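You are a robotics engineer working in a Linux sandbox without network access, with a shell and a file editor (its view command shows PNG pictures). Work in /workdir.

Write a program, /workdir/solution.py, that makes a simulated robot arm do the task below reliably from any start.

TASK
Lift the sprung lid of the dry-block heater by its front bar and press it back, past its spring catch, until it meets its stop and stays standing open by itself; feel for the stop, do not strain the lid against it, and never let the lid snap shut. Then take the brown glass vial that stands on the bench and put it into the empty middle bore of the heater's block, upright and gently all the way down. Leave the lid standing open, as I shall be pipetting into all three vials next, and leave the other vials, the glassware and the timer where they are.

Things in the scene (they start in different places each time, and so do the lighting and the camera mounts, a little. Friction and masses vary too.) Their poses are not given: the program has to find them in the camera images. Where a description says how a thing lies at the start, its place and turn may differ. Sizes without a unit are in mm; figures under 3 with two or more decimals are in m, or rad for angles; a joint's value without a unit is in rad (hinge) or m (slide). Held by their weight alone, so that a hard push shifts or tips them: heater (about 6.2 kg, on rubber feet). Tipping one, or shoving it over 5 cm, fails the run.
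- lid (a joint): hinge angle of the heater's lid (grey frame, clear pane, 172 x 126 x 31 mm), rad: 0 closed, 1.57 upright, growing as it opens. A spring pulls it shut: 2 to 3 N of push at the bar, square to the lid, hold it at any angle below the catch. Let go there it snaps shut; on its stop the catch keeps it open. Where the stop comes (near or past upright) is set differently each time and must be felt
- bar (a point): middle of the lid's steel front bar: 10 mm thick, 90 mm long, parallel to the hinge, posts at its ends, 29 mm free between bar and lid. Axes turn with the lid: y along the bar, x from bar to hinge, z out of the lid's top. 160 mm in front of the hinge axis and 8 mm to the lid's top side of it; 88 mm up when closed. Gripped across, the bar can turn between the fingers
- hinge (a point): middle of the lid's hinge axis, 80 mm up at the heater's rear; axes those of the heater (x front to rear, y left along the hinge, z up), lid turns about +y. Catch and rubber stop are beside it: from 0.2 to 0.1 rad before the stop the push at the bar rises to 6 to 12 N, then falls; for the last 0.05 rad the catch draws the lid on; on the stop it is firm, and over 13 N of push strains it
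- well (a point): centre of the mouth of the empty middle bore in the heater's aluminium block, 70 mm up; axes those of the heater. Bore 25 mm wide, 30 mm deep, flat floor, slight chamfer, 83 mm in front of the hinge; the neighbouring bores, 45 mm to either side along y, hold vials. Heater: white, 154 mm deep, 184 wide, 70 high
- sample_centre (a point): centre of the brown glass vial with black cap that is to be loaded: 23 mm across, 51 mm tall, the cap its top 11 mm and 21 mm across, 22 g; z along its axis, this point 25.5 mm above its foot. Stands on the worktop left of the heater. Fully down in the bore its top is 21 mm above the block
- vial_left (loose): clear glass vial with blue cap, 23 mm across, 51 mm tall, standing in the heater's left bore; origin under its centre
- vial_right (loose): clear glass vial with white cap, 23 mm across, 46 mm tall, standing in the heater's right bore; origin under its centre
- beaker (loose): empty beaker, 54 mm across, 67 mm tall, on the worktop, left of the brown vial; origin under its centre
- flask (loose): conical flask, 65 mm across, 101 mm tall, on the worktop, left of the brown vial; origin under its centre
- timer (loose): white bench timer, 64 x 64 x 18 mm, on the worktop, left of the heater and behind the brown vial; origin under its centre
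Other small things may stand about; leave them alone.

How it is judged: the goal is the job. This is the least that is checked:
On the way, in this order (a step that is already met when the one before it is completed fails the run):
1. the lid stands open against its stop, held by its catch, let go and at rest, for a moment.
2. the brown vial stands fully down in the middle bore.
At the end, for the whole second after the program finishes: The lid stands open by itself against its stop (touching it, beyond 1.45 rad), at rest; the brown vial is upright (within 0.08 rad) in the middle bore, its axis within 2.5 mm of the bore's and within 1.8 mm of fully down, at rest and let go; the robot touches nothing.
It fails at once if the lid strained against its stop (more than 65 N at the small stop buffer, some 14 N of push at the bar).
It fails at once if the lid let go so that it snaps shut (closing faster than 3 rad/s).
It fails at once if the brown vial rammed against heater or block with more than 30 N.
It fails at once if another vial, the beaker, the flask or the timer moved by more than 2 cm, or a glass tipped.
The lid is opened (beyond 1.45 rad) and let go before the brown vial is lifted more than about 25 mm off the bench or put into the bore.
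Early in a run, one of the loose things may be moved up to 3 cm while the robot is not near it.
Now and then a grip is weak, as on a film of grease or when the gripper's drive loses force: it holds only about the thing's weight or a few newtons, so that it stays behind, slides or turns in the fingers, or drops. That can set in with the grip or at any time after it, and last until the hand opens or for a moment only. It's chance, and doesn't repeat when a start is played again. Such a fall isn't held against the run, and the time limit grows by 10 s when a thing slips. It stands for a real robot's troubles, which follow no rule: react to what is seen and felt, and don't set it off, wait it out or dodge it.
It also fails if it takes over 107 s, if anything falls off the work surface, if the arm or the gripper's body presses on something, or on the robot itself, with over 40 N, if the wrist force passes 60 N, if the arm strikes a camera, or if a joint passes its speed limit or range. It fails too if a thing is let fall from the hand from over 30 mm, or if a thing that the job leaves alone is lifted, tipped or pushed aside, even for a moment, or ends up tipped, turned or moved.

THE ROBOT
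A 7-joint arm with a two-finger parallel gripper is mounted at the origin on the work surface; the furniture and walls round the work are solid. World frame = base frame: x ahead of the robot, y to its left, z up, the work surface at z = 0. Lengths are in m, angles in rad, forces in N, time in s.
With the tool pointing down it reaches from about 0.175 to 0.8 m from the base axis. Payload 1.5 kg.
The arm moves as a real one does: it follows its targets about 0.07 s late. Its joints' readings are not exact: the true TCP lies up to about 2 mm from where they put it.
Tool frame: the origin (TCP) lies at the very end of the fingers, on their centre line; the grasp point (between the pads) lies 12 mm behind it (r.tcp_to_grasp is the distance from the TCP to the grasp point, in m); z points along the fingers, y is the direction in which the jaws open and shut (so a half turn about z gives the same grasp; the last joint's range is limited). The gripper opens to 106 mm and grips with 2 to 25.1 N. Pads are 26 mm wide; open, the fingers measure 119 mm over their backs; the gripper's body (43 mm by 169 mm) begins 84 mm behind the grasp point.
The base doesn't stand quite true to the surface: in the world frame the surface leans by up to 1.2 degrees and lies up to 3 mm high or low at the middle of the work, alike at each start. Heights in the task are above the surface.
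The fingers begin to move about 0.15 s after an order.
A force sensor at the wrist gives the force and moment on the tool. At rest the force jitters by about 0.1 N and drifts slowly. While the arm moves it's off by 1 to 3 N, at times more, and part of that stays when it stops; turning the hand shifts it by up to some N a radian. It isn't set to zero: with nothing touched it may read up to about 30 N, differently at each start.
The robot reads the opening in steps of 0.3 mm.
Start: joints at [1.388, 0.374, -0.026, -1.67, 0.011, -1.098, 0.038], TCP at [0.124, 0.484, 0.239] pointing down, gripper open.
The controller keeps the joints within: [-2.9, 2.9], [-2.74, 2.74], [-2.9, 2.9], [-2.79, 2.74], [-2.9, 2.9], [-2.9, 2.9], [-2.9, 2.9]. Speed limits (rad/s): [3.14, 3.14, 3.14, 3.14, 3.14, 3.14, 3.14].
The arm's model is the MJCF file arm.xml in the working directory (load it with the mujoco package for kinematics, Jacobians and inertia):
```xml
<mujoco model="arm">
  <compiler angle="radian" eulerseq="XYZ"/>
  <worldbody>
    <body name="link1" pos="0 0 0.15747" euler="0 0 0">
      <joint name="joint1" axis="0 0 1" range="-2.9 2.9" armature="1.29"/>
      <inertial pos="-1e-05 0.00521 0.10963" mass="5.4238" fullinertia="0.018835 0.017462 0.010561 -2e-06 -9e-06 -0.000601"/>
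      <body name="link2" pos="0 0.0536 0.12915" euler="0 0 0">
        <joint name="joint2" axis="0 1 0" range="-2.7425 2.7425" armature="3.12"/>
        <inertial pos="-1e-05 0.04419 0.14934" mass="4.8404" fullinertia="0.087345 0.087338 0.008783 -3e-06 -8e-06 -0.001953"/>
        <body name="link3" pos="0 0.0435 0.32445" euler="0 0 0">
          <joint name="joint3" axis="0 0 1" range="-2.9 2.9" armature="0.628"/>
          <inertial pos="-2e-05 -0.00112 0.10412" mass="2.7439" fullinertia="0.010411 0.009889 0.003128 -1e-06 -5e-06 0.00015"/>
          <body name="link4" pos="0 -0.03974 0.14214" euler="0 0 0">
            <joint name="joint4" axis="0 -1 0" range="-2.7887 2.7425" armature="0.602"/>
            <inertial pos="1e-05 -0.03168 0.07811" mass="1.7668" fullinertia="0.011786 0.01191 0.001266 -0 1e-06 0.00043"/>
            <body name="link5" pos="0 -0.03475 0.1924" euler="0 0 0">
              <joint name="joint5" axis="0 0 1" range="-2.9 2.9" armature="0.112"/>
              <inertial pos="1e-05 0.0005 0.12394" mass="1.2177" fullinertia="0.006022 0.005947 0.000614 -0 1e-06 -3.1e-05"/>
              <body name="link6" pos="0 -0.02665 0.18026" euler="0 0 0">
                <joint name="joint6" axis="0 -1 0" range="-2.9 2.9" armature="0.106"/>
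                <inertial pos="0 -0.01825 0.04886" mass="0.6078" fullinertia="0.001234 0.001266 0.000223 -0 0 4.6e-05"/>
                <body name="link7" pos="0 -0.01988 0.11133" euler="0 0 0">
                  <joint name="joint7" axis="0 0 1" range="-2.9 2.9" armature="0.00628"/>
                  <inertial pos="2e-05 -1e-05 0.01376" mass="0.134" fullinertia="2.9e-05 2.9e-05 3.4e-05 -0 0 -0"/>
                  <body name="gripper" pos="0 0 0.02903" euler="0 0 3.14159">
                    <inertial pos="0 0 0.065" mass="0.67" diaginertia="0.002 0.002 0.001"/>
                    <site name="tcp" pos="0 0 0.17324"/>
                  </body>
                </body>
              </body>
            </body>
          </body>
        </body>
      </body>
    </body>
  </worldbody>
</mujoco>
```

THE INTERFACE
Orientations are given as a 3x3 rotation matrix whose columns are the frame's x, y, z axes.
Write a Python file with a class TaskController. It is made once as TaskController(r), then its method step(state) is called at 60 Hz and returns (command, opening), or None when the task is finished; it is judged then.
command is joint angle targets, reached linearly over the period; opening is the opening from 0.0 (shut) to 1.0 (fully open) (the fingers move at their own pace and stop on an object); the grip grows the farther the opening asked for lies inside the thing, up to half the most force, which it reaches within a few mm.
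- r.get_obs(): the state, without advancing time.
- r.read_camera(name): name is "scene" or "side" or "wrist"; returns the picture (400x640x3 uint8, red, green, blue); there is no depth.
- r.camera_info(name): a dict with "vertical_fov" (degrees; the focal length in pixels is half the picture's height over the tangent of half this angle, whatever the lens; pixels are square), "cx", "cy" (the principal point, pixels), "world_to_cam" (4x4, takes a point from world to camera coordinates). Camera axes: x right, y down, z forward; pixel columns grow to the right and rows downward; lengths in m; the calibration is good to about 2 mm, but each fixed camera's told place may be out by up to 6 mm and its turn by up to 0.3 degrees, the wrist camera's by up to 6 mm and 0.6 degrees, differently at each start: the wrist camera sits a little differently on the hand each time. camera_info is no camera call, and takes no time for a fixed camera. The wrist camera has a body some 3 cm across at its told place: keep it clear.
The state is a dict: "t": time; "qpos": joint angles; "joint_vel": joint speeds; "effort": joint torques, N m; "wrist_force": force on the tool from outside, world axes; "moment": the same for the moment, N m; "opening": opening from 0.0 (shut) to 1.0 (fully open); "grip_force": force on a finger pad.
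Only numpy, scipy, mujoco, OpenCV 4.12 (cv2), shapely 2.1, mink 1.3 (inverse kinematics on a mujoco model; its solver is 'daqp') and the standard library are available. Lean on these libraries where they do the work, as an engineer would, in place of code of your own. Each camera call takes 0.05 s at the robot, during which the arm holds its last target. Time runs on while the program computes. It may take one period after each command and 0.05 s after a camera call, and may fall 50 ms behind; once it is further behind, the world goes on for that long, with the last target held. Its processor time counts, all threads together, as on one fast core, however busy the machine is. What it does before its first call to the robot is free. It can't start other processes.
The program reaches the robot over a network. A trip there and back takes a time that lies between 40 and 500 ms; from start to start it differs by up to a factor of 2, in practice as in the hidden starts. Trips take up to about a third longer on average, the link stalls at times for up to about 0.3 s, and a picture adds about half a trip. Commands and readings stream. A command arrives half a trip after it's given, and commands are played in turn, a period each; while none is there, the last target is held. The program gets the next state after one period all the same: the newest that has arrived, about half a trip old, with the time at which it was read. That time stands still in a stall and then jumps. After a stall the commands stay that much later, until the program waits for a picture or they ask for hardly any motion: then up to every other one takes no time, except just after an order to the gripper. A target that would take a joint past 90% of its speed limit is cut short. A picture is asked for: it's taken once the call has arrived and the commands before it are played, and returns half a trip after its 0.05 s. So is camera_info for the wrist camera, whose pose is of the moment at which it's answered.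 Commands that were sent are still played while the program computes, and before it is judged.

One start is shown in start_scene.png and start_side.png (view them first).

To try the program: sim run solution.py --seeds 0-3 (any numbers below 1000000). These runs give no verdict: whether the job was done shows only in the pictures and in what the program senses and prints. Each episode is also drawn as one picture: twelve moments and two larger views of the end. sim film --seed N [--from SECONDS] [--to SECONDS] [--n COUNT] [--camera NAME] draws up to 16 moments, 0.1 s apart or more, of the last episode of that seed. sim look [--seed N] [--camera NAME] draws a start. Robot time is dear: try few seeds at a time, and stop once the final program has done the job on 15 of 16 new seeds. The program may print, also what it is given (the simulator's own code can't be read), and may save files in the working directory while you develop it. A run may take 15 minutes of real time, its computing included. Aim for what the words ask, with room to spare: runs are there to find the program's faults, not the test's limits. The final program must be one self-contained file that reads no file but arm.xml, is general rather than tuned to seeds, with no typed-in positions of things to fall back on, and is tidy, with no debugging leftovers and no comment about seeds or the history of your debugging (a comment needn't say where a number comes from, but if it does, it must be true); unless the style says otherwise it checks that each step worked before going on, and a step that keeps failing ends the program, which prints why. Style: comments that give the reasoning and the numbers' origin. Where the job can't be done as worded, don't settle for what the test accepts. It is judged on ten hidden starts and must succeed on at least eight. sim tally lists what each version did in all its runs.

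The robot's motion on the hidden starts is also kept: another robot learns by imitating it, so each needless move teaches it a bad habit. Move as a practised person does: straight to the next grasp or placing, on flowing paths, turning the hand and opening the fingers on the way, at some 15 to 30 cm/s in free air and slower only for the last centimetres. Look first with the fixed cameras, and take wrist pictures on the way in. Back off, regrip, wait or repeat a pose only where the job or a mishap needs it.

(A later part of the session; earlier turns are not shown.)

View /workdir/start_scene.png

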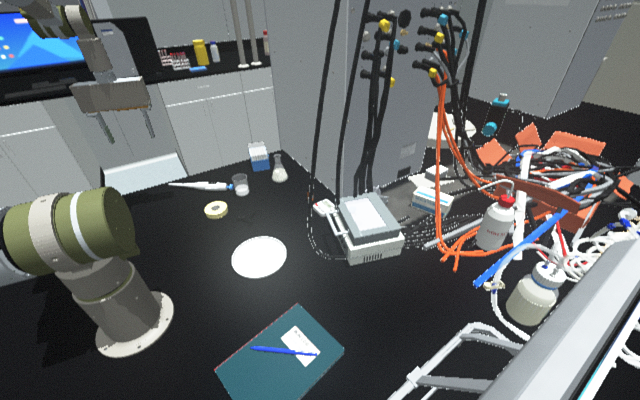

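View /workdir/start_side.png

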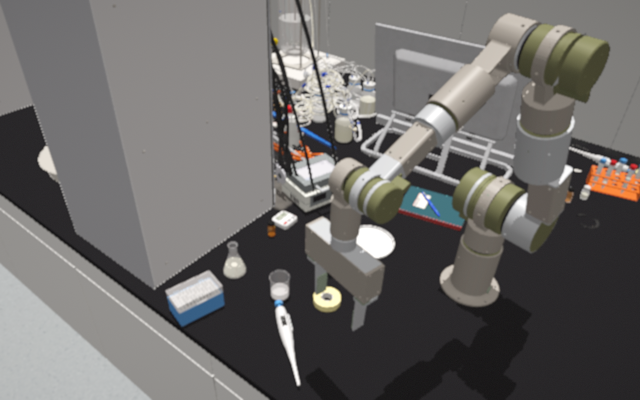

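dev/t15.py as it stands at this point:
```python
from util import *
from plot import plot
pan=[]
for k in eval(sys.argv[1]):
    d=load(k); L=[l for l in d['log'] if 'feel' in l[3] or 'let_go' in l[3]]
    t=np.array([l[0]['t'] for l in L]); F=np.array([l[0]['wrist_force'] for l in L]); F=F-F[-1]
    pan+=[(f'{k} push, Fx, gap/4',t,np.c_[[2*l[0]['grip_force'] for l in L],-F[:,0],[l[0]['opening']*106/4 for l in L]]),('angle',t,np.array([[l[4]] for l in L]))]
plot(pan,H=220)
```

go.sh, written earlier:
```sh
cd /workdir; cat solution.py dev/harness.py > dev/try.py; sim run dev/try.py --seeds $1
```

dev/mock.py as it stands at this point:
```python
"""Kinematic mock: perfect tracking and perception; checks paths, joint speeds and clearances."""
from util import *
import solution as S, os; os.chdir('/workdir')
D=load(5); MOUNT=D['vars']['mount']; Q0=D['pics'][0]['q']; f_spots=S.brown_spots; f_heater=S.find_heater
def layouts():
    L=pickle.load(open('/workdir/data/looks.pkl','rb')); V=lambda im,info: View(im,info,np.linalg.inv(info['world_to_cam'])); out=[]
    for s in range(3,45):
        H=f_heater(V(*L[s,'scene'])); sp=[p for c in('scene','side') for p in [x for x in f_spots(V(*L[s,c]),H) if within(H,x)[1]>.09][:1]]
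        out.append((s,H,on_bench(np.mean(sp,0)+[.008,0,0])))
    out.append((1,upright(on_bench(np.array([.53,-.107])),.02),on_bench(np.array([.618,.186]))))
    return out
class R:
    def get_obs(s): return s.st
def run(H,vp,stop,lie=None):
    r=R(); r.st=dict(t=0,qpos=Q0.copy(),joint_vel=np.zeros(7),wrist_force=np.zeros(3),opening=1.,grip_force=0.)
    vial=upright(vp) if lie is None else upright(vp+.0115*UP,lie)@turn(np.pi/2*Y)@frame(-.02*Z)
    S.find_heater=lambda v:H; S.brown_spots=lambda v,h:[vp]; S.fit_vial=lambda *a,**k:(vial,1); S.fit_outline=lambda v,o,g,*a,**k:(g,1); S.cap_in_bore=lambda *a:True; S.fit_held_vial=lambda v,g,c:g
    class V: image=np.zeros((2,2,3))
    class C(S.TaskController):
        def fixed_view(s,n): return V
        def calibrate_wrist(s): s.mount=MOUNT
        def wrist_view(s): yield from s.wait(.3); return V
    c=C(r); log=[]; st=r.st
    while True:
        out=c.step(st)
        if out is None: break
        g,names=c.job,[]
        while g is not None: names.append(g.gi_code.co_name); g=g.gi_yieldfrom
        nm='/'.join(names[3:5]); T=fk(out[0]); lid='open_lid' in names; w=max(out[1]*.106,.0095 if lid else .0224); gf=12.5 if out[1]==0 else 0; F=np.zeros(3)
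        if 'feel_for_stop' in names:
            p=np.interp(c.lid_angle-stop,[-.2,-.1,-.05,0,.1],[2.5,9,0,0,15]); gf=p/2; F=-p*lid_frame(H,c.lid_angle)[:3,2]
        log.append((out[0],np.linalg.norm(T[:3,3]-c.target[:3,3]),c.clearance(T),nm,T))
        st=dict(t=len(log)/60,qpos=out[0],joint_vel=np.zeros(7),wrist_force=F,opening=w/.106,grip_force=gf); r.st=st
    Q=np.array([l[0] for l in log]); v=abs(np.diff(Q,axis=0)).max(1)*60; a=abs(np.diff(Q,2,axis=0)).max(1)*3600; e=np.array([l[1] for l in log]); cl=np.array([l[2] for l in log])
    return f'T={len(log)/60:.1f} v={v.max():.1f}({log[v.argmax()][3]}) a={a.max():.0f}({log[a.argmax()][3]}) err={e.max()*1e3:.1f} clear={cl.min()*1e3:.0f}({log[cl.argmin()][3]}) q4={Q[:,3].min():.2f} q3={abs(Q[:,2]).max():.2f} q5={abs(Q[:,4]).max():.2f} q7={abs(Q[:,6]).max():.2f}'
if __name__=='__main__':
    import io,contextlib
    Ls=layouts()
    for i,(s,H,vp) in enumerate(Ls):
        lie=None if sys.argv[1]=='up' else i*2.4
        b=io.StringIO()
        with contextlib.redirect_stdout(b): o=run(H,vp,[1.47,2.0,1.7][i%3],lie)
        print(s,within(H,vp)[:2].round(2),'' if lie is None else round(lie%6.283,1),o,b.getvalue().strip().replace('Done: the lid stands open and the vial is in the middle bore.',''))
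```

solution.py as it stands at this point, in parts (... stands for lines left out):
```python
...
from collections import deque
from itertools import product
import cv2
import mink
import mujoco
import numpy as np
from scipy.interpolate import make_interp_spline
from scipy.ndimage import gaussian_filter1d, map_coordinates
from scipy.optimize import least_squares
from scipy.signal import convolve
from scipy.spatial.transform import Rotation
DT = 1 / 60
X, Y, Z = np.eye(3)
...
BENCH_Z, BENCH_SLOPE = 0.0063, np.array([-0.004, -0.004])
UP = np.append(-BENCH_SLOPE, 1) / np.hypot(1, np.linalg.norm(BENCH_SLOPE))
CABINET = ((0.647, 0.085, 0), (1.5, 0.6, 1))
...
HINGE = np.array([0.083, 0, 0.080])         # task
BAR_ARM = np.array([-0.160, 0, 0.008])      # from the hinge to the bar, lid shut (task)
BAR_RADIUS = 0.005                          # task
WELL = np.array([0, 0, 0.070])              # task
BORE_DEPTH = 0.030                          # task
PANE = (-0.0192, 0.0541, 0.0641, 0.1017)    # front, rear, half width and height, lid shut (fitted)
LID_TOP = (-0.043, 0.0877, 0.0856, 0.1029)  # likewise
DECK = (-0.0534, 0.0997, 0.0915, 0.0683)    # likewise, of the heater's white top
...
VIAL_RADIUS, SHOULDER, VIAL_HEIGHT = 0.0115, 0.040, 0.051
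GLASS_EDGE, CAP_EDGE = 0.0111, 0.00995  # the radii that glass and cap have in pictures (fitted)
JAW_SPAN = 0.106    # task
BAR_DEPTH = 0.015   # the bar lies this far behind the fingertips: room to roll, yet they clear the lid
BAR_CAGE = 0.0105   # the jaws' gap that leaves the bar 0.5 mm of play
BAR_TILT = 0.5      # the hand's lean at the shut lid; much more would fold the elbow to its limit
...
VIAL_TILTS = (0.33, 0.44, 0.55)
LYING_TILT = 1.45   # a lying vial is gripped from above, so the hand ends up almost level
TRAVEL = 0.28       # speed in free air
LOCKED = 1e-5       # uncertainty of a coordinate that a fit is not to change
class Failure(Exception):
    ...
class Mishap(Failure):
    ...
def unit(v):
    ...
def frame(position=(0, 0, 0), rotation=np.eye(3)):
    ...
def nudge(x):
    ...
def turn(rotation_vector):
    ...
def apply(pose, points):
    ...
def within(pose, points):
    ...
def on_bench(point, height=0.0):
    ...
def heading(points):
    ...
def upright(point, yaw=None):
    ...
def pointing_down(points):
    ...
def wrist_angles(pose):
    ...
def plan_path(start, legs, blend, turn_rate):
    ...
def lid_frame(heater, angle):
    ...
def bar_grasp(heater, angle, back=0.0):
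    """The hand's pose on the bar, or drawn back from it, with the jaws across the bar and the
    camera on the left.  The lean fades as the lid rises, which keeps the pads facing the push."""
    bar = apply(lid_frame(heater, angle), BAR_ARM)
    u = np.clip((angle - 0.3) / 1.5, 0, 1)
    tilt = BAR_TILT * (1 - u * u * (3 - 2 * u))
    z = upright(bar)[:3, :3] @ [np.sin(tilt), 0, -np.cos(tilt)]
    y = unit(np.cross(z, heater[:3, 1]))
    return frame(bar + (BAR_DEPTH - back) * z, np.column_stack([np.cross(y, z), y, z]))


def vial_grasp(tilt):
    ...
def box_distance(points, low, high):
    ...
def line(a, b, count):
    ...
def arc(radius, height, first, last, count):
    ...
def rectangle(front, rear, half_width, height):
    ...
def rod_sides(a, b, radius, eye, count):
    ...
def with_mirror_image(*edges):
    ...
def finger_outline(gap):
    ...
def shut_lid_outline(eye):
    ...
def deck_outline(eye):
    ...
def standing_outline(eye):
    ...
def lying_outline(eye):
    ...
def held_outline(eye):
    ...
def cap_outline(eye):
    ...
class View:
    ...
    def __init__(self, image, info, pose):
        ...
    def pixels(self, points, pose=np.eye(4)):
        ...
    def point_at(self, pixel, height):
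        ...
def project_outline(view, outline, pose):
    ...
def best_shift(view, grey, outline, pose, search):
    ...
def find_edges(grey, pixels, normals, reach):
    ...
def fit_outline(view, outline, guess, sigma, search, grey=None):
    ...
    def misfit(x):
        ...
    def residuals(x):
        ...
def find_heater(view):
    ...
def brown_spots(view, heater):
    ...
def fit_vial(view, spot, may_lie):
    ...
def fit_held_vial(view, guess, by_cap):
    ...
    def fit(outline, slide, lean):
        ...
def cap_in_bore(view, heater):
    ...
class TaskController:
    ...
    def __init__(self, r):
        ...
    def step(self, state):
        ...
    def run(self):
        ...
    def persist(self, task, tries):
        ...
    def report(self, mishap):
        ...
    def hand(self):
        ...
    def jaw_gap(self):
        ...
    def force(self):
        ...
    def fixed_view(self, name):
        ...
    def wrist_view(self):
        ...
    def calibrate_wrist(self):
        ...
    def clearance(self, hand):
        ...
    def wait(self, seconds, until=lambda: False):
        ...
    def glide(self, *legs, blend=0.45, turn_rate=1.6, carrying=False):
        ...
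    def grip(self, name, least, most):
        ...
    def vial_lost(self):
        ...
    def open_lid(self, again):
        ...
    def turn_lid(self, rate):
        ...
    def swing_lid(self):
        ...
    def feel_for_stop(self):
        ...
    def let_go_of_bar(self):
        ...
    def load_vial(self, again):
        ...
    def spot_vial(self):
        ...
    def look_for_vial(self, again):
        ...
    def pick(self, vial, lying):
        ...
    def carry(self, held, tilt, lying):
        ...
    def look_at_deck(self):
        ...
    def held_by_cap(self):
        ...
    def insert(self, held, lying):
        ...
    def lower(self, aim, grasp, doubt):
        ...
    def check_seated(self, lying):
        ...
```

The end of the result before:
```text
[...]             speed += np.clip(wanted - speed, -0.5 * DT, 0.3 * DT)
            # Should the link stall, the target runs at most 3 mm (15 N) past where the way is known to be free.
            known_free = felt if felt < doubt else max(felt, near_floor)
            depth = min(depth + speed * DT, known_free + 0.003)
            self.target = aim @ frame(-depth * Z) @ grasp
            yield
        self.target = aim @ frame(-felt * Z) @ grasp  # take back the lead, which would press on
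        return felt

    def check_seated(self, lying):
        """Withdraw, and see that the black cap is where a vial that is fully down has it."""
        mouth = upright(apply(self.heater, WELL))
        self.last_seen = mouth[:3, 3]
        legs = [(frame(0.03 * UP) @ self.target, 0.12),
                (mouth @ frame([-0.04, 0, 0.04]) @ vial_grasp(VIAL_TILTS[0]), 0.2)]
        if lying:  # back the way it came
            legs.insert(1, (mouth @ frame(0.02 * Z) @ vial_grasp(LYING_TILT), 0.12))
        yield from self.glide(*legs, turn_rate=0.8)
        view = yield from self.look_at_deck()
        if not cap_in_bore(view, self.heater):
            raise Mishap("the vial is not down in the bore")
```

```bash
cd /workdir && md5sum solution.py && sim run solution.py --seeds 100-103
```

```text
edda3851ea717fc080b08c93469ae921  solution.py
seed 100: ran (22.57 s, 0.11 s of it while the program computed)
  peaks (forces smoothed over 0.04 s; joint_speed as a share of its limit): {'wrist_N': 13.27, 'joint_speed': 0.35}
  printed:
    Done: the lid stands open and the vial is in the middle bore.
seed 101: ran (26.58 s, 0.05 s of it while the program computed)
  peaks (forces smoothed over 0.04 s; joint_speed as a share of its limit): {'wrist_N': 13.31, 'joint_speed': 0.61}
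  printed:
    Done: the lid stands open and the vial is in the middle bore.
seed 102: ran (24.12 s)
  peaks (forces smoothed over 0.04 s; joint_speed as a share of its limit): {'wrist_N': 12.75, 'joint_speed': 0.52}
  printed:
    Done: the lid stands open and the vial is in the middle bore.
seed 103: ran (24.02 s, 0.06 s of it while the program computed)
  peaks (forces smoothed over 0.04 s; joint_speed as a share of its limit): {'wrist_N': 13.69, 'joint_speed': 0.36}
  printed:
    Done: the lid stands open and the vial is in the middle bore.
seed 100 drawn, picture: /workdir/pics/film_35_100.png
seed 101 drawn, picture: /workdir/pics/film_35_101.png
seed 102 drawn, picture: /workdir/pics/film_35_102.png
seed 103 drawn, picture: /workdir/pics/film_35_103.png
4 run
```

View /workdir/pics/film_35_101.png

View /workdir/pics/film_35_102.png

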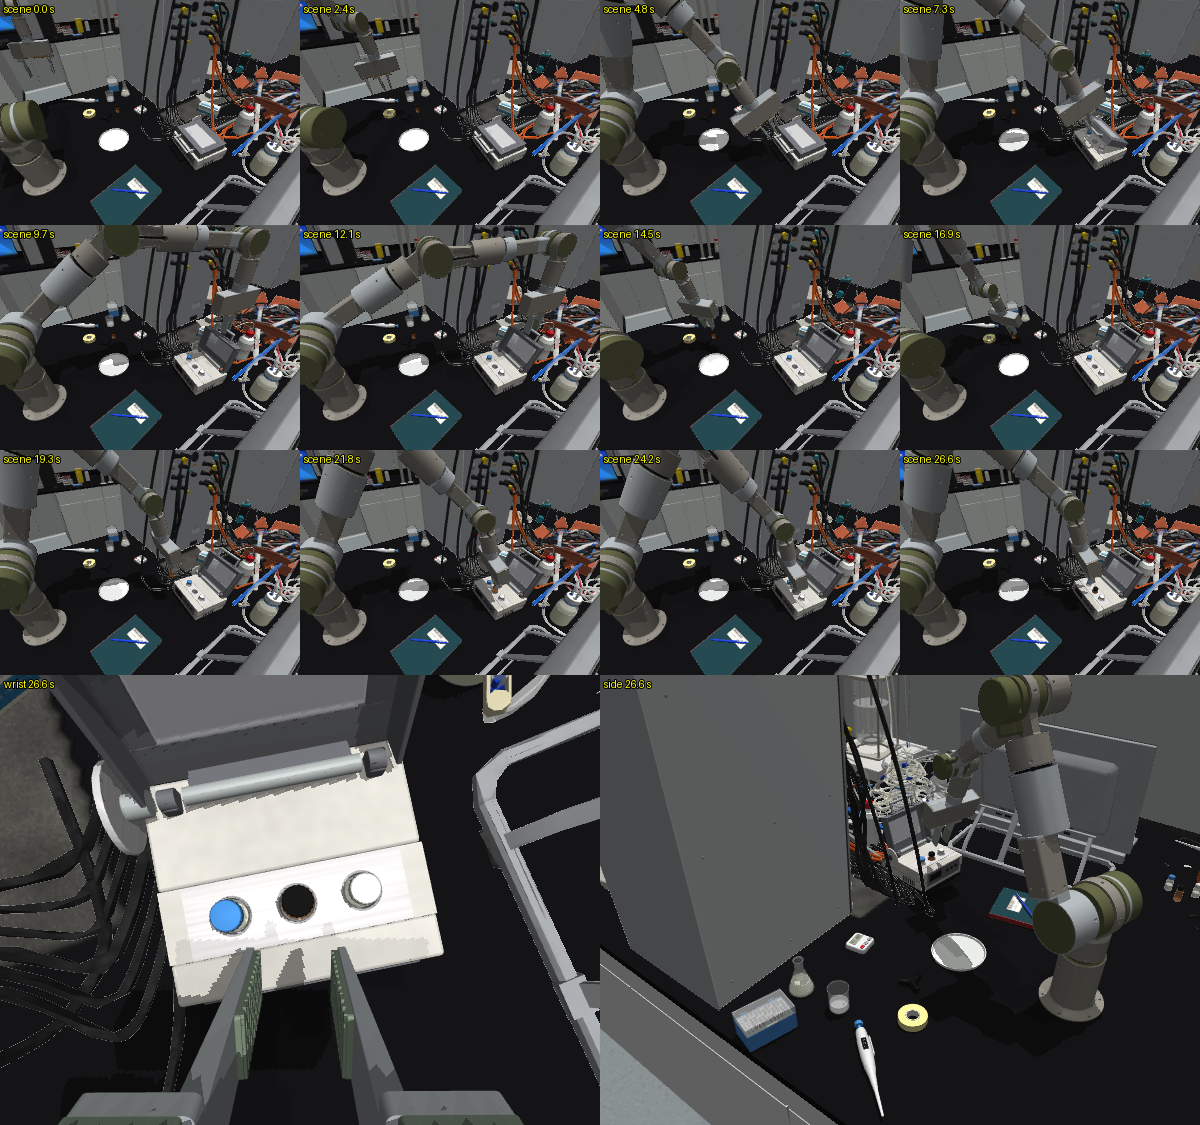

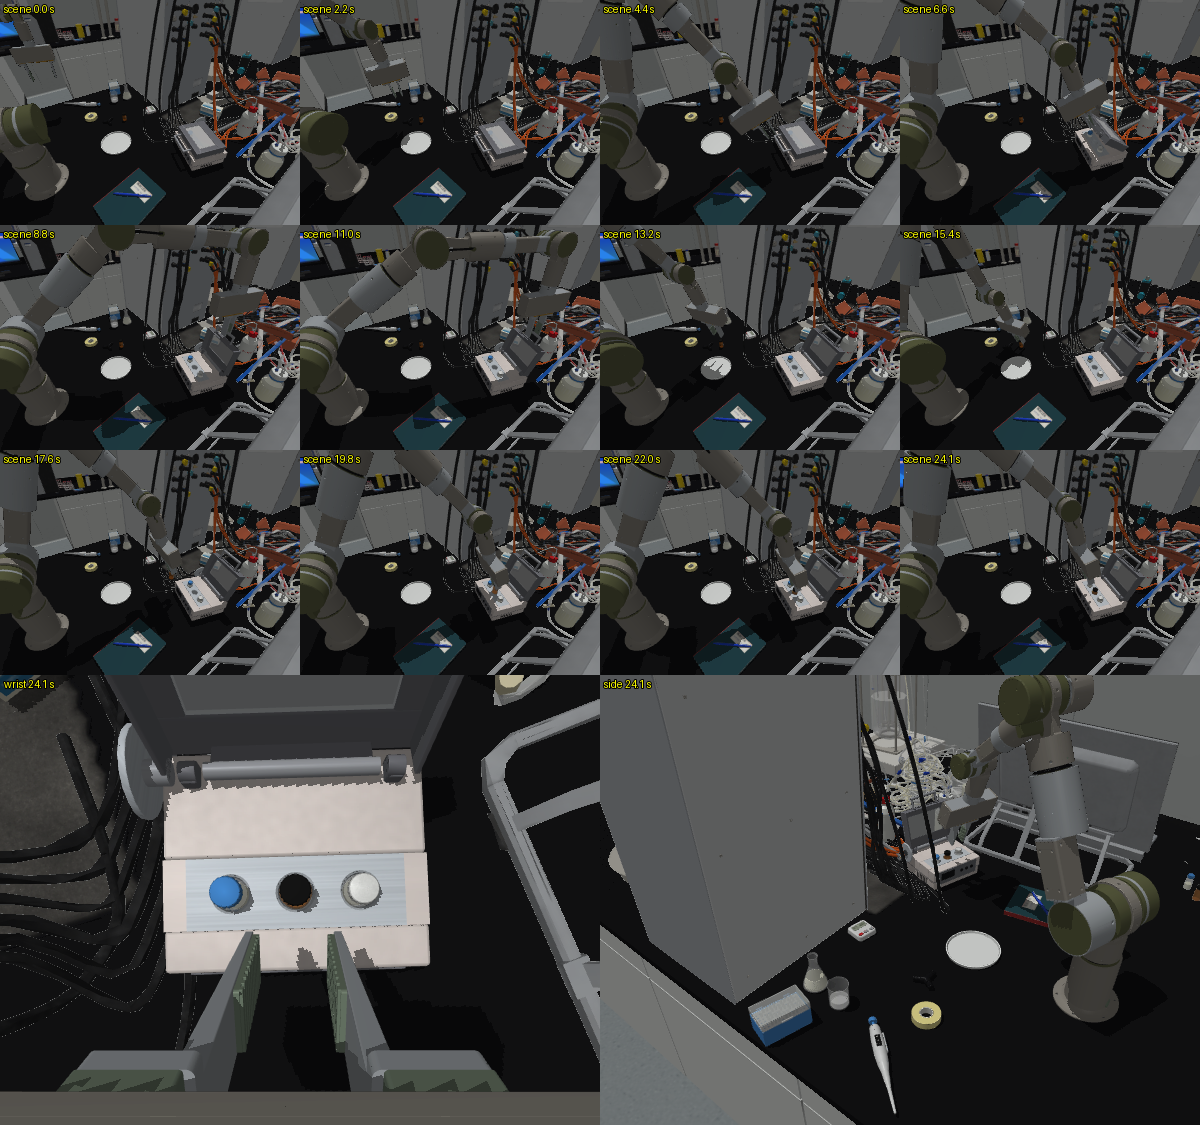

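```bash
cd /workdir/dev && export OMP_NUM_THREADS=1 OPENBLAS_NUM_THREADS=1 && sed 's/\[1.47,2.0,1.7\]\[i%3\]/2.03/; s/^    for i,(s,H,vp) in enumerate(Ls):/    for i,(s,H,vp) in enumerate(sorted(Ls,key=lambda l:-np.hypot(*l[1][:2,3]))[:6]):\n        print(np.hypot(*H[:2,3]).round(3),end=" ")/' mock.py > mock2.py && python mock2.py up
```

```bash
cd /workdir && sim run solution.py --seeds 104-109
```

```text
0.635 7 [-0.26  0.34]  T=21.9 v=2.3(look_for_vial/glide) a=33(look_for_vial/glide) err=0.1 clear=65(glide) q4=-2.38 q3=0.11 q5=0.07 q7=1.60 
0.62 10 [-0.31  0.31]  T=21.7 v=1.8(look_for_vial/glide) a=14(look_for_vial/glide) err=0.1 clear=56(look_for_vial/glide) q4=-2.32 q3=0.11 q5=0.06 q7=1.43 
0.613 11 [-0.26  0.26]  T=21.4 v=1.7(look_for_vial/glide) a=12(look_for_vial/glide) err=0.1 clear=64(grip/wait) q4=-2.40 q3=0.11 q5=0.06 q7=1.47 
0.612 26 [-0.21  0.3 ]  T=21.3 v=1.7(look_for_vial/glide) a=12(look_for_vial/glide) err=0.1 clear=64(glide) q4=-2.48 q3=0.11 q5=0.06 q7=1.71 
0.609 8 [-0.13  0.35]  T=21.1 v=1.7(look_for_vial/glide) a=12(look_for_vial/glide) err=0.1 clear=55(look_for_vial/glide) q4=-2.30 q3=0.11 q5=0.06 q7=1.66 
0.606 30 [-0.19  0.31]  T=21.2 v=1.7(look_for_vial/glide) a=11(look_for_vial/glide) err=0.1 clear=64(glide) q4=-2.40 q3=0.11 q5=0.06 q7=1.66
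```

```text
seed 104: ran (23.84 s, 0.07 s of it while the program computed)
  peaks (forces smoothed over 0.04 s; joint_speed as a share of its limit): {'wrist_N': 11.33, 'joint_speed': 0.35}
  printed:
    Done: the lid stands open and the vial is in the middle bore.
seed 105: ran (23.92 s)
  peaks (forces smoothed over 0.04 s; joint_speed as a share of its limit): {'wrist_N': 14.21, 'joint_speed': 0.36}
  printed:
    Done: the lid stands open and the vial is in the middle bore.
seed 106: ran (23.63 s, 0.07 s of it while the program computed)
  peaks (forces smoothed over 0.04 s; joint_speed as a share of its limit): {'wrist_N': 15.39, 'joint_speed': 0.35}
  printed:
    Done: the lid stands open and the vial is in the middle bore.
seed 107: ran (22.05 s, 0.11 s of it while the program computed)
  peaks (forces smoothed over 0.04 s; joint_speed as a share of its limit): {'wrist_N': 12.15, 'joint_speed': 0.38}
  printed:
    Done: the lid stands open and the vial is in the middle bore.
seed 108: ran (22.97 s, 0.07 s of it while the program computed)
  peaks (forces smoothed over 0.04 s; joint_speed as a share of its limit): {'wrist_N': 13.61, 'joint_speed': 0.44}
  printed:
    Done: the lid stands open and the vial is in the middle bore.
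seed 109: ran (25.53 s)
  peaks (forces smoothed over 0.04 s; joint_speed as a share of its limit): {'wrist_N': 11.52, 'joint_speed': 0.56}
  printed:
    Done: the lid stands open and the vial is in the middle bore.
seed 104 drawn, picture: /workdir/pics/film_41_104.png
seed 105 drawn, picture: /workdir/pics/film_41_105.png
seed 106 drawn, picture: /workdir/pics/film_41_106.png
seed 107 drawn, picture: /workdir/pics/film_41_107.png
seed 108 drawn, picture: /workdir/pics/film_41_108.png
seed 109 drawn, picture: /workdir/pics/film_41_109.png
6 run
```

```bash
cd /workdir/dev && export OMP_NUM_THREADS=1 OPENBLAS_NUM_THREADS=1 && sed 's/q4={Q\[:,3\].min():.2f}/q4max={Q[:,3].max():.2f}/' mock.py > mock2.py && cat > t16.py <<'E'
from mock2 import *
import io,contextlib
Ls=layouts(); R_=np.array([np.hypot(*l[1][:2,3]) for l in Ls]); print(np.sort(R_).round(3)); print(np.array([l[1][:2,3] for l in Ls]).min(0),np.array([l[1][:2,3] for l in Ls]).max(0))
s,H,vp=Ls[int(R_.argmax())]
for dr in (0,.01,.02):
  for stop in (1.9,2.0):
    H2=H.copy(); H2[:2,3]*=1+dr/R_.max()
    with contextlib.redirect_stdout(io.StringIO()) as b: o=run(H2,vp,stop)
    print(dr,stop,o,b.getvalue()[:40].strip())
E
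python t16.py
```

```text
[0.498 0.498 0.499 0.503 0.506 0.518 0.523 0.524 0.527 0.527 0.529 0.53  0.533 0.541 0.541 0.541 0.542 0.549 0.55  0.556 0.556 0.565 0.574 0.575 0.578 0.583 0.584 0.585 0.585 0.586 0.587 0.591 0.595
 0.599 0.599 0.602 0.603 0.606 0.609 0.612 0.613 0.62  0.635]
[ 0.4512 -0.3006] [ 0.6021 -0.0841]
0 1.9 T=21.4 v=1.9(look_for_vial/glide) a=14(look_for_vial/glide) err=0.1 clear=65(glide) q4max=-0.40 q3=0.11 q5=0.06 q7=1.60 Done: the lid stands open and the vial i
0 2.0 T=21.8 v=2.2(look_for_vial/glide) a=22(look_for_vial/glide) err=0.1 clear=65(glide) q4max=-0.23 q3=0.11 q5=0.07 q7=1.60 Done: the lid stands open and the vial i
0.01 1.9 T=21.5 v=2.1(look_for_vial/glide) a=19(look_for_vial/glide) err=0.1 clear=65(glide) q4max=-0.27 q3=0.11 q5=0.06 q7=1.60 Done: the lid stands open and the vial i
0.01 2.0 T=21.9 v=2.4(look_for_vial/glide) a=288(look_for_vial/glide) err=9.8 clear=65(glide) q4max=-0.00 q3=0.57 q5=0.48 q7=1.60 Done: the lid stands open and the vial i
0.02 1.9 T=21.6 v=2.4(look_for_vial/glide) a=251(look_for_vial/glide) err=11.6 clear=65(glide) q4max=-0.00 q3=0.66 q5=0.54 q7=1.60 Done: the lid stands open and the vial i
0.02 2.0 T=21.9 v=2.4(look_for_vial/glide) a=72(look_for_vial/glide) err=4.7 clear=65(glide) q4max=-0.01 q3=1.13 q5=1.03 q7=1.60 Done: the lid stands open and the vial i
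```

```bash
cd /workdir && python - <<'E'
s=open('solution.py').read()
a='''    tilt = BAR_TILT * (1 - u * u * (3 - 2 * u))
'''
b='''    tilt = BAR_TILT * (1 - u * u * (3 - 2 * u))
    # Far out it must lean all the same, or the elbow would straighten: the wrist, 0.31 m behind
    # the fingertips (arm.xml), is kept within 0.75 m of the base's axis, short of the 0.8 m reach.
    tilt = max(tilt, (np.hypot(*bar[:2]) - 0.75) / 0.31)
'''
assert s.count(a)==1; open('solution.py','w').write(s.replace(a,b))
E
cd dev; export OMP_NUM_THREADS=1 OPENBLAS_NUM_THREADS=1; sed -i 's/(0,.01,.02)/(-.03,0,.02,.04)/' t16.py; python t16.py | tail -8; python mock2.py up | awk '{print}' | sed 's/.*\] *//' | sort -t= -k3 -r | head -5; cd ..; sh dev/go.sh 101; cd dev; python rep.py 1; python t15.py "[-1]"
```

View /workdir/data/o.png

```text
-0.03 1.9 T=21.1 v=1.5(look_for_vial/glide) a=10(look_for_vial/glide) err=0.1 clear=65(glide) q4max=-0.66 q3=0.11 q5=0.05 q7=1.60 Done: the lid stands open and the vial i
-0.03 2.0 T=21.5 v=1.4(look_for_vial/glide) a=9(look_for_vial/glide) err=0.1 clear=65(glide) q4max=-0.68 q3=0.11 q5=0.05 q7=1.60 Done: the lid stands open and the vial i
0 1.9 T=21.4 v=1.4(look_for_vial/glide) a=13(feel_for_stop) err=0.1 clear=65(glide) q4max=-0.67 q3=0.11 q5=0.05 q7=1.60 Done: the lid stands open and the vial i
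0 2.0 T=21.8 v=1.3(look_for_vial/glide) a=14(feel_for_stop) err=0.1 clear=65(glide) q4max=-0.68 q3=0.11 q5=0.05 q7=1.60 Done: the lid stands open and the vial i
0.02 1.9 T=21.5 v=1.3(look_for_vial/glide) a=18(feel_for_stop) err=0.1 clear=65(glide) q4max=-0.68 q3=0.11 q5=0.05 q7=1.60 Done: the lid stands open and the vial i
0.02 2.0 T=21.9 v=1.3(look_for_vial/glide) a=18(feel_for_stop) err=0.1 clear=65(glide) q4max=-0.68 q3=0.11 q5=0.05 q7=1.60 Done: the lid stands open and the vial i
0.04 1.9 T=21.7 v=1.3(look_for_vial/glide) a=19(feel_for_stop) err=0.1 clear=65(glide) q4max=-0.67 q3=0.11 q5=0.05 q7=1.60 Done: the lid stands open and the vial i
0.04 2.0 T=22.1 v=1.2(look_for_vial/glide) a=19(feel_for_stop) err=0.1 clear=65(glide) q4max=-0.67 q3=0.11 q5=0.05 q7=1.60 Done: the lid stands open and the vial i
T=18.1 v=1.5(look_for_vial/glide) a=6(look_for_vial/glide) err=0.1 clear=17(insert/lower) q4max=-1.48 q3=0.15 q5=0.05 q7=1.65 
T=21.4 v=1.5(look_for_vial/glide) a=10(look_for_vial/glide) err=0.1 clear=62(glide) q4max=-0.68 q3=0.11 q5=0.06 q7=1.82 
T=22.4 v=1.4(look_for_vial/glide) a=9(look_for_vial/glide) err=0.1 clear=65(grip/wait) q4max=-0.73 q3=0.11 q5=0.05 q7=1.63 
T=21.9 v=1.4(look_for_vial/glide) a=9(look_for_vial/glide) err=0.1 clear=65(grip/wait) q4max=-0.71 q3=0.11 q5=0.05 q7=1.53 
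T=20.3 v=1.4(look_for_vial/glide) a=9(look_for_vial/glide) err=0.1 clear=46(look_for_vial/glide) q4max=-0.68 q3=0.11 q5=0.05 q7=1.46 
seed 101: ran (26.67 s, 0.22 s of it while the program computed)
  peaks (forces smoothed over 0.04 s; joint_speed as a share of its limit): {'wrist_N': 12.02, 'joint_speed': 0.45}
  printed:
    Done: the lid stands open and the vial is in the middle bore.
    shut_l:0.95 <lambd:0.91 shut_l:0.88 standi:0.83 deck_o:0.79 held_o:0.93 held_o:0.93 deck_o:0.82
    /workdir/data/run_1799225650934707168.pkl
seed 101 drawn, picture: /workdir/pics/film_42_101.png
1 run
-1 T=24.9 stop=1.94 peak=11.3 onstop=4.2 gapmax=10.5 swinggrip=12.5 carrygrip=12.5 gap=22.3 lower=2.5s Fz=9.6 Fpre=1.1 clear=37(open_lid/swing_lid) q4=-2.41 qd=1.4
       deck_o [-0.9  0.2  0.9] [ 0.002 -0.   ]       deck_o [-1.2 -0.  -1.1] [0.003 0.004]
```

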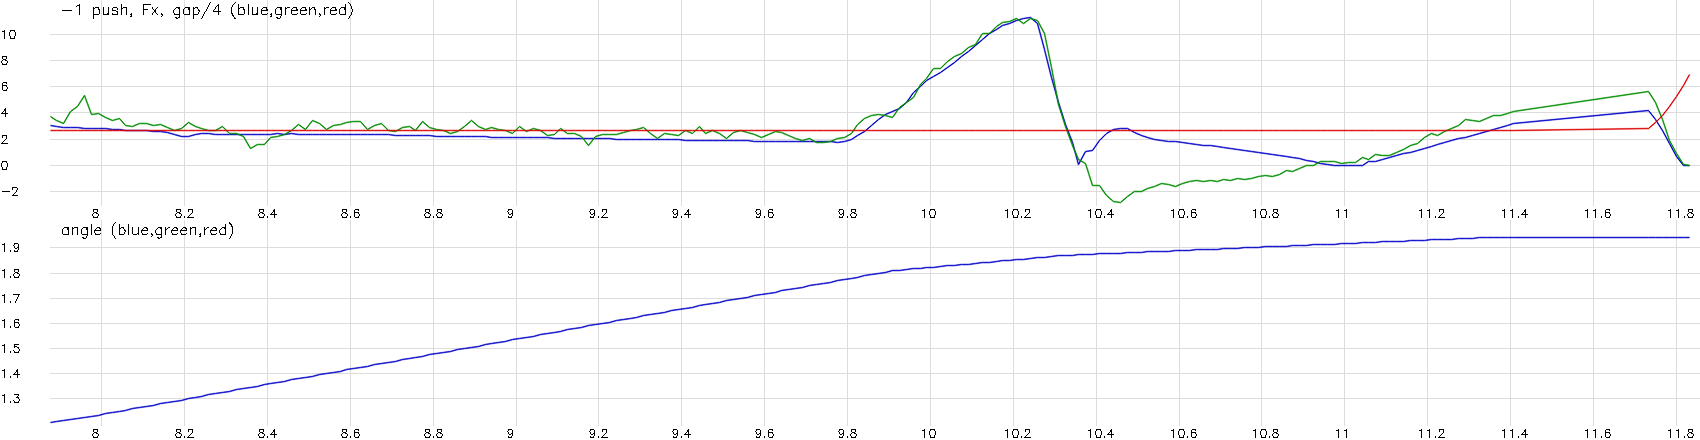

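```bash
cd /workdir && md5sum solution.py && sim run solution.py --seeds 200-207
```

```text
c5b9ac9b447fd1c9cd4d409b14fd7efd  solution.py
seed 200: ran (23.57 s, 0.07 s of it while the program computed)
  peaks (forces smoothed over 0.04 s; joint_speed as a share of its limit): {'wrist_N': 12.29, 'joint_speed': 0.38}
  printed:
    Done: the lid stands open and the vial is in the middle bore.
seed 201: ran (22.09 s, 0.05 s of it while the program computed)
  peaks (forces smoothed over 0.04 s; joint_speed as a share of its limit): {'wrist_N': 15.04, 'joint_speed': 0.39}
  printed:
    Done: the lid stands open and the vial is in the middle bore.
seed 202: ran (22.67 s, 0.17 s of it while the program computed)
  peaks (forces smoothed over 0.04 s; joint_speed as a share of its limit): {'wrist_N': 12.93, 'joint_speed': 0.42}
  printed:
    Done: the lid stands open and the vial is in the middle bore.
seed 203: ran (23.18 s, 0.05 s of it while the program computed)
  peaks (forces smoothed over 0.04 s; joint_speed as a share of its limit): {'wrist_N': 13.89, 'joint_speed': 0.4}
  printed:
    Done: the lid stands open and the vial is in the middle bore.
seed 204: ran (23.97 s)
  peaks (forces smoothed over 0.04 s; joint_speed as a share of its limit): {'wrist_N': 13.28, 'joint_speed': 0.36}
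  printed:
    Done: the lid stands open and the vial is in the middle bore.
seed 205: ran (25.39 s, 0.07 s of it while the program computed)
  peaks (forces smoothed over 0.04 s; joint_speed as a share of its limit): {'wrist_N': 11.62, 'joint_speed': 0.45}
  printed:
    Done: the lid stands open and the vial is in the middle bore.
seed 206: ran (24.54 s)
  peaks (forces smoothed over 0.04 s; joint_speed as a share of its limit): {'wrist_N': 13.64, 'joint_speed': 0.41}
  printed:
    Done: the lid stands open and the vial is in the middle bore.
seed 207: ran (23.18 s)
  peaks (forces smoothed over 0.04 s; joint_speed as a share of its limit): {'wrist_N': 12.63, 'joint_speed': 0.44}
  printed:
    Done: the lid stands open and the vial is in the middle bore.
seed 200 drawn, picture: /workdir/pics/film_50_200.png
seed 201 drawn, picture: /workdir/pics/film_50_201.png
seed 202 drawn, picture: /workdir/pics/film_50_202.png
seed 203 drawn, picture: /workdir/pics/film_50_203.png
seed 204 drawn, picture: /workdir/pics/film_50_204.png
seed 205 drawn, picture: /workdir/pics/film_50_205.png
seed 206 drawn, picture: /workdir/pics/film_50_206.png
seed 207 drawn, picture: /workdir/pics/film_50_207.png
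8 run
```

```bash
cd /workdir && sim run solution.py --seeds 208-215; sim tally | tail -12; python - <<'E'
import cv2,glob,numpy as np
A=[]
for s in range(200,216):
    f=sorted(glob.glob(f'/workdir/pics/film_*_{s}.png'))[-1]; im=cv2.imread(f)
    a=im[675:1035,100:500].copy(); cv2.putText(a,str(s),(5,350),0,.8,(0,255,255),2); A.append(a)
cv2.imwrite('/workdir/data/o.png',np.vstack([np.hstack(A[i:i+4]) for i in range(0,16,4)]))
E
```

View /workdir/data/o.png

```text
seed 208: ran (24.89 s, 0.12 s of it while the program computed)
  peaks (forces smoothed over 0.04 s; joint_speed as a share of its limit): {'wrist_N': 12.13, 'joint_speed': 0.45}
  printed:
    Mishap at 4.0 s: the wrist camera does not show the shut lid.
    Done: the lid stands open and the vial is in the middle bore.
seed 209: ran (24.84 s, 0.07 s of it while the program computed)
  peaks (forces smoothed over 0.04 s; joint_speed as a share of its limit): {'wrist_N': 12.8, 'joint_speed': 0.36}
  printed:
    Done: the lid stands open and the vial is in the middle bore.
seed 210: ran (24.76 s)
  peaks (forces smoothed over 0.04 s; joint_speed as a share of its limit): {'wrist_N': 13.61, 'joint_speed': 0.35}
  printed:
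    Done: the lid stands open and the vial is in the middle bore.
seed 211: ran (22.72 s, 0.08 s of it while the program computed)
  peaks (forces smoothed over 0.04 s; joint_speed as a share of its limit): {'wrist_N': 13.11, 'joint_speed': 0.39}
  printed:
    Done: the lid stands open and the vial is in the middle bore.
seed 212: ran (24.17 s)
  peaks (forces smoothed over 0.04 s; joint_speed as a share of its limit): {'wrist_N': 13.02, 'joint_speed': 0.38}
  printed:
    Done: the lid stands open and the vial is in the middle bore.
seed 213: ran (24.81 s, 0.1 s of it while the program computed)
  peaks (forces smoothed over 0.04 s; joint_speed as a share of its limit): {'wrist_N': 12.66, 'joint_speed': 0.39}
  printed:
    Done: the lid stands open and the vial is in the middle bore.
seed 214: ran (24.37 s, 0.06 s of it while the program computed)
  peaks (forces smoothed over 0.04 s; joint_speed as a share of its limit): {'wrist_N': 12.47, 'joint_speed': 0.35}
  printed:
    Done: the lid stands open and the vial is in the middle bore.
seed 215: ran (23.86 s)
  peaks (forces smoothed over 0.04 s; joint_speed as a share of its limit): {'wrist_N': 13.0, 'joint_speed': 0.43}
  printed:
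    Done: the lid stands open and the vial is in the middle bore.
seed 208 drawn, picture: /workdir/pics/film_58_208.png
seed 209 drawn, picture: /workdir/pics/film_58_209.png
seed 210 drawn, picture: /workdir/pics/film_58_210.png
seed 211 drawn, picture: /workdir/pics/film_58_211.png
seed 212 drawn, picture: /workdir/pics/film_58_212.png
seed 213 drawn, picture: /workdir/pics/film_58_213.png
seed 214 drawn, picture: /workdir/pics/film_58_214.png
seed 215 drawn, picture: /workdir/pics/film_58_215.png
8 run
version 6, dev/try.py: 4 runs, on seeds 3-6; peak wrist force 13 N, highest fall 0 mm, largest shift of a thing to be left alone 0 mm
version 7, dev/try.py: 2 runs, on seeds 7-8; peak wrist force 17 N, highest fall 90 mm, largest shift of a thing to be left alone 0 mm
version 8, dev/try.py: 2 runs, on seeds 9-10; peak wrist force 12 N, highest fall 86 mm, largest shift of a thing to be left alone 0 mm
version 9, dev/try.py: 8 runs, on seeds 11-18; peak wrist force 15 N, highest fall 0 mm, largest shift of a thing to be left alone 0 mm
version 10, dev/try.py: 2 runs, on seeds 19-20; peak wrist force 12 N, highest fall 83 mm, largest shift of a thing to be left alone 0 mm
version 11, dev/try.py: 1 runs, on seeds 21; peak wrist force 13 N, highest fall 0 mm, largest shift of a thing to be left alone 0 mm
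version 12, dev/try.py: 1 runs, on seeds 22; peak wrist force 12 N, highest fall 14 mm, largest shift of a thing to be left alone 0 mm
version 13, dev/try.py: 1 runs, on seeds 23; peak wrist force 12 N, highest fall 0 mm, largest shift of a thing to be left alone 0 mm
version 14, dev/try.py: 2 runs, on seeds 24-25; peak wrist force 15 N, highest fall 0 mm, largest shift of a thing to be left alone 0 mm
version 15, solution.py: 10 runs, on seeds 100-109; peak wrist force 15 N, highest fall 0 mm, largest shift of a thing to be left alone 0 mm
version 16, dev/try.py: 1 runs, on seeds 101; peak wrist force 12 N, highest fall 0 mm, largest shift of a thing to be left alone 0 mm
version 17, solution.py as it stands: 16 runs, on seeds 200-215; peak wrist force 15 N, highest fall 0 mm, largest shift of a thing to be left alone 0 mm
```

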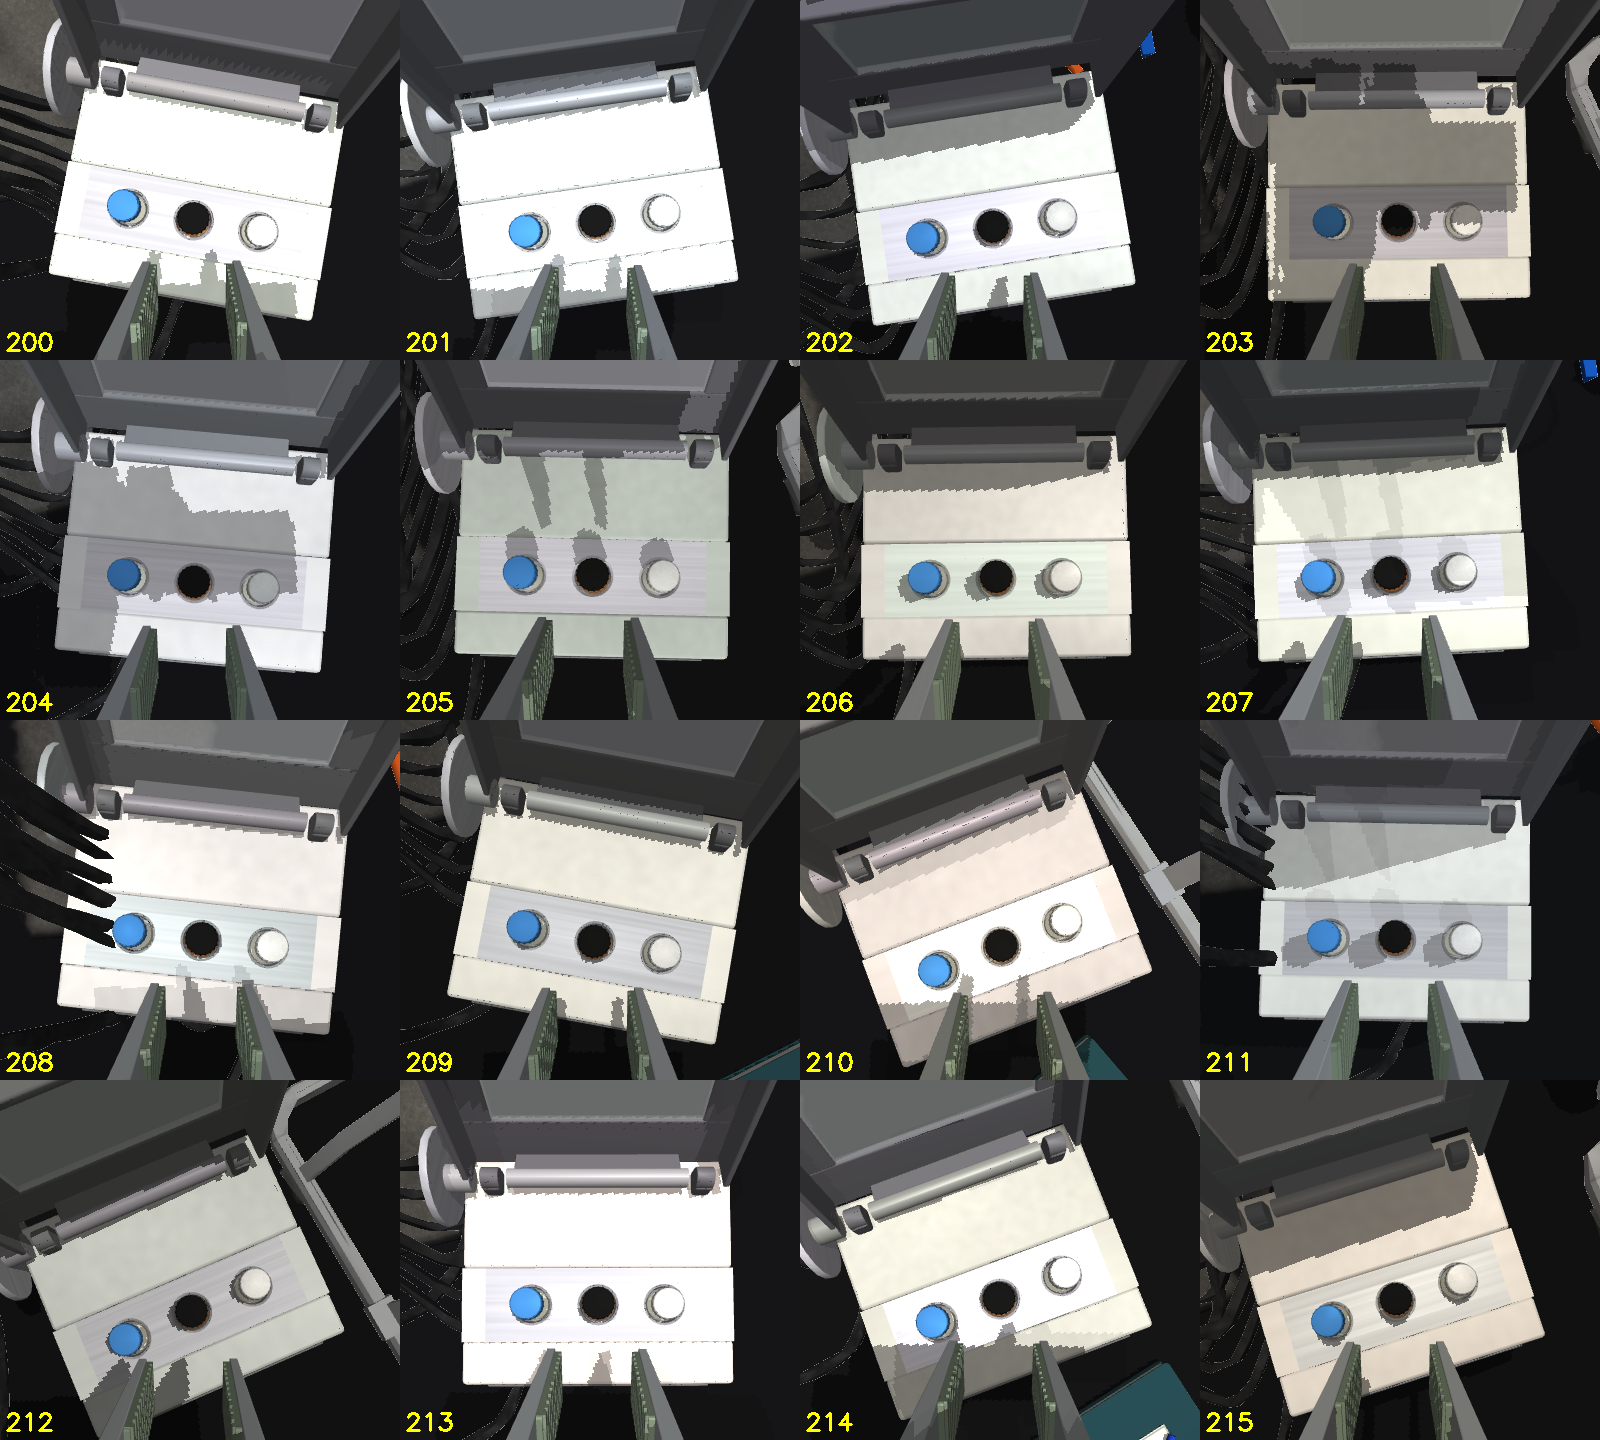

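```bash
cd /workdir && sim film --seed 208 --from 3.6 --to 5.4 --n 4 --camera wrist
```

```text
picture: /workdir/pics/part_0_208.png
```

View /workdir/pics/part_0_208.png

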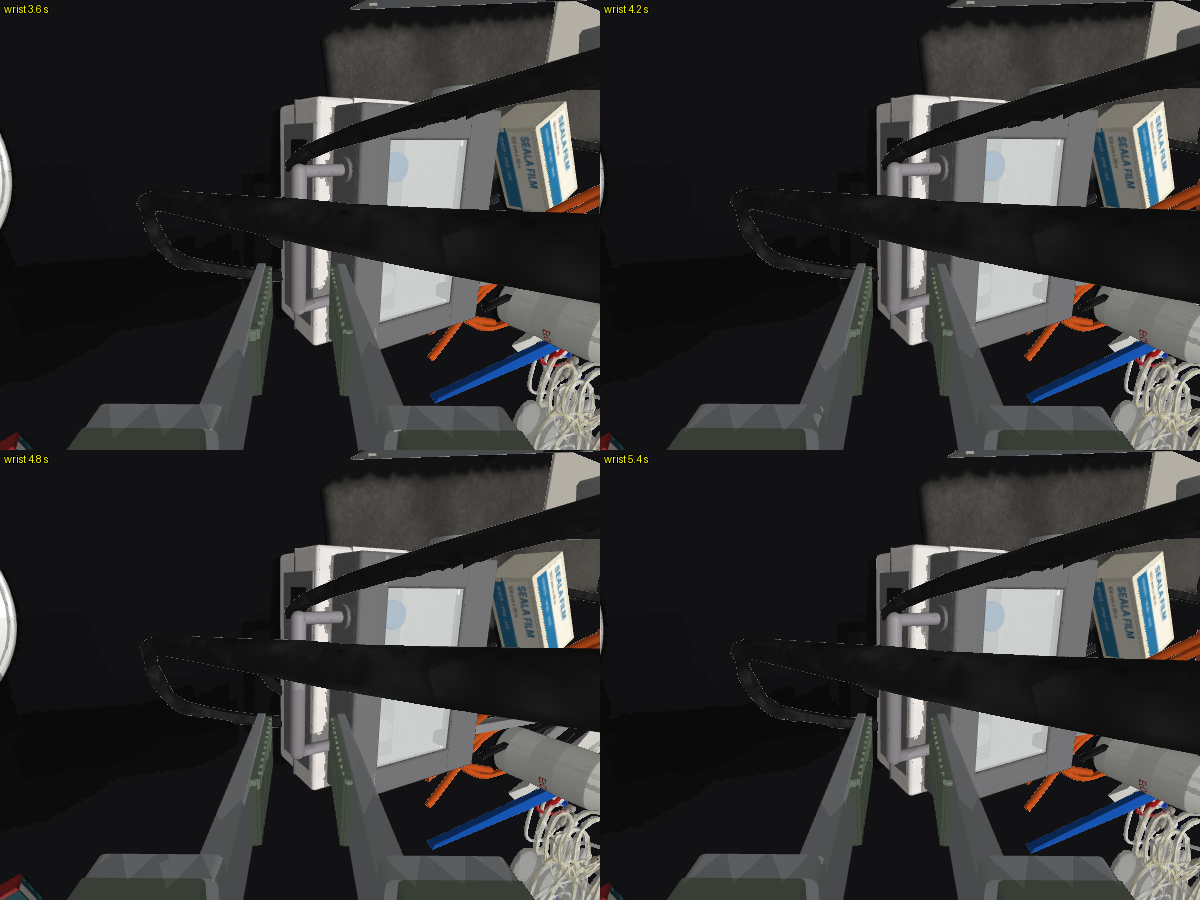

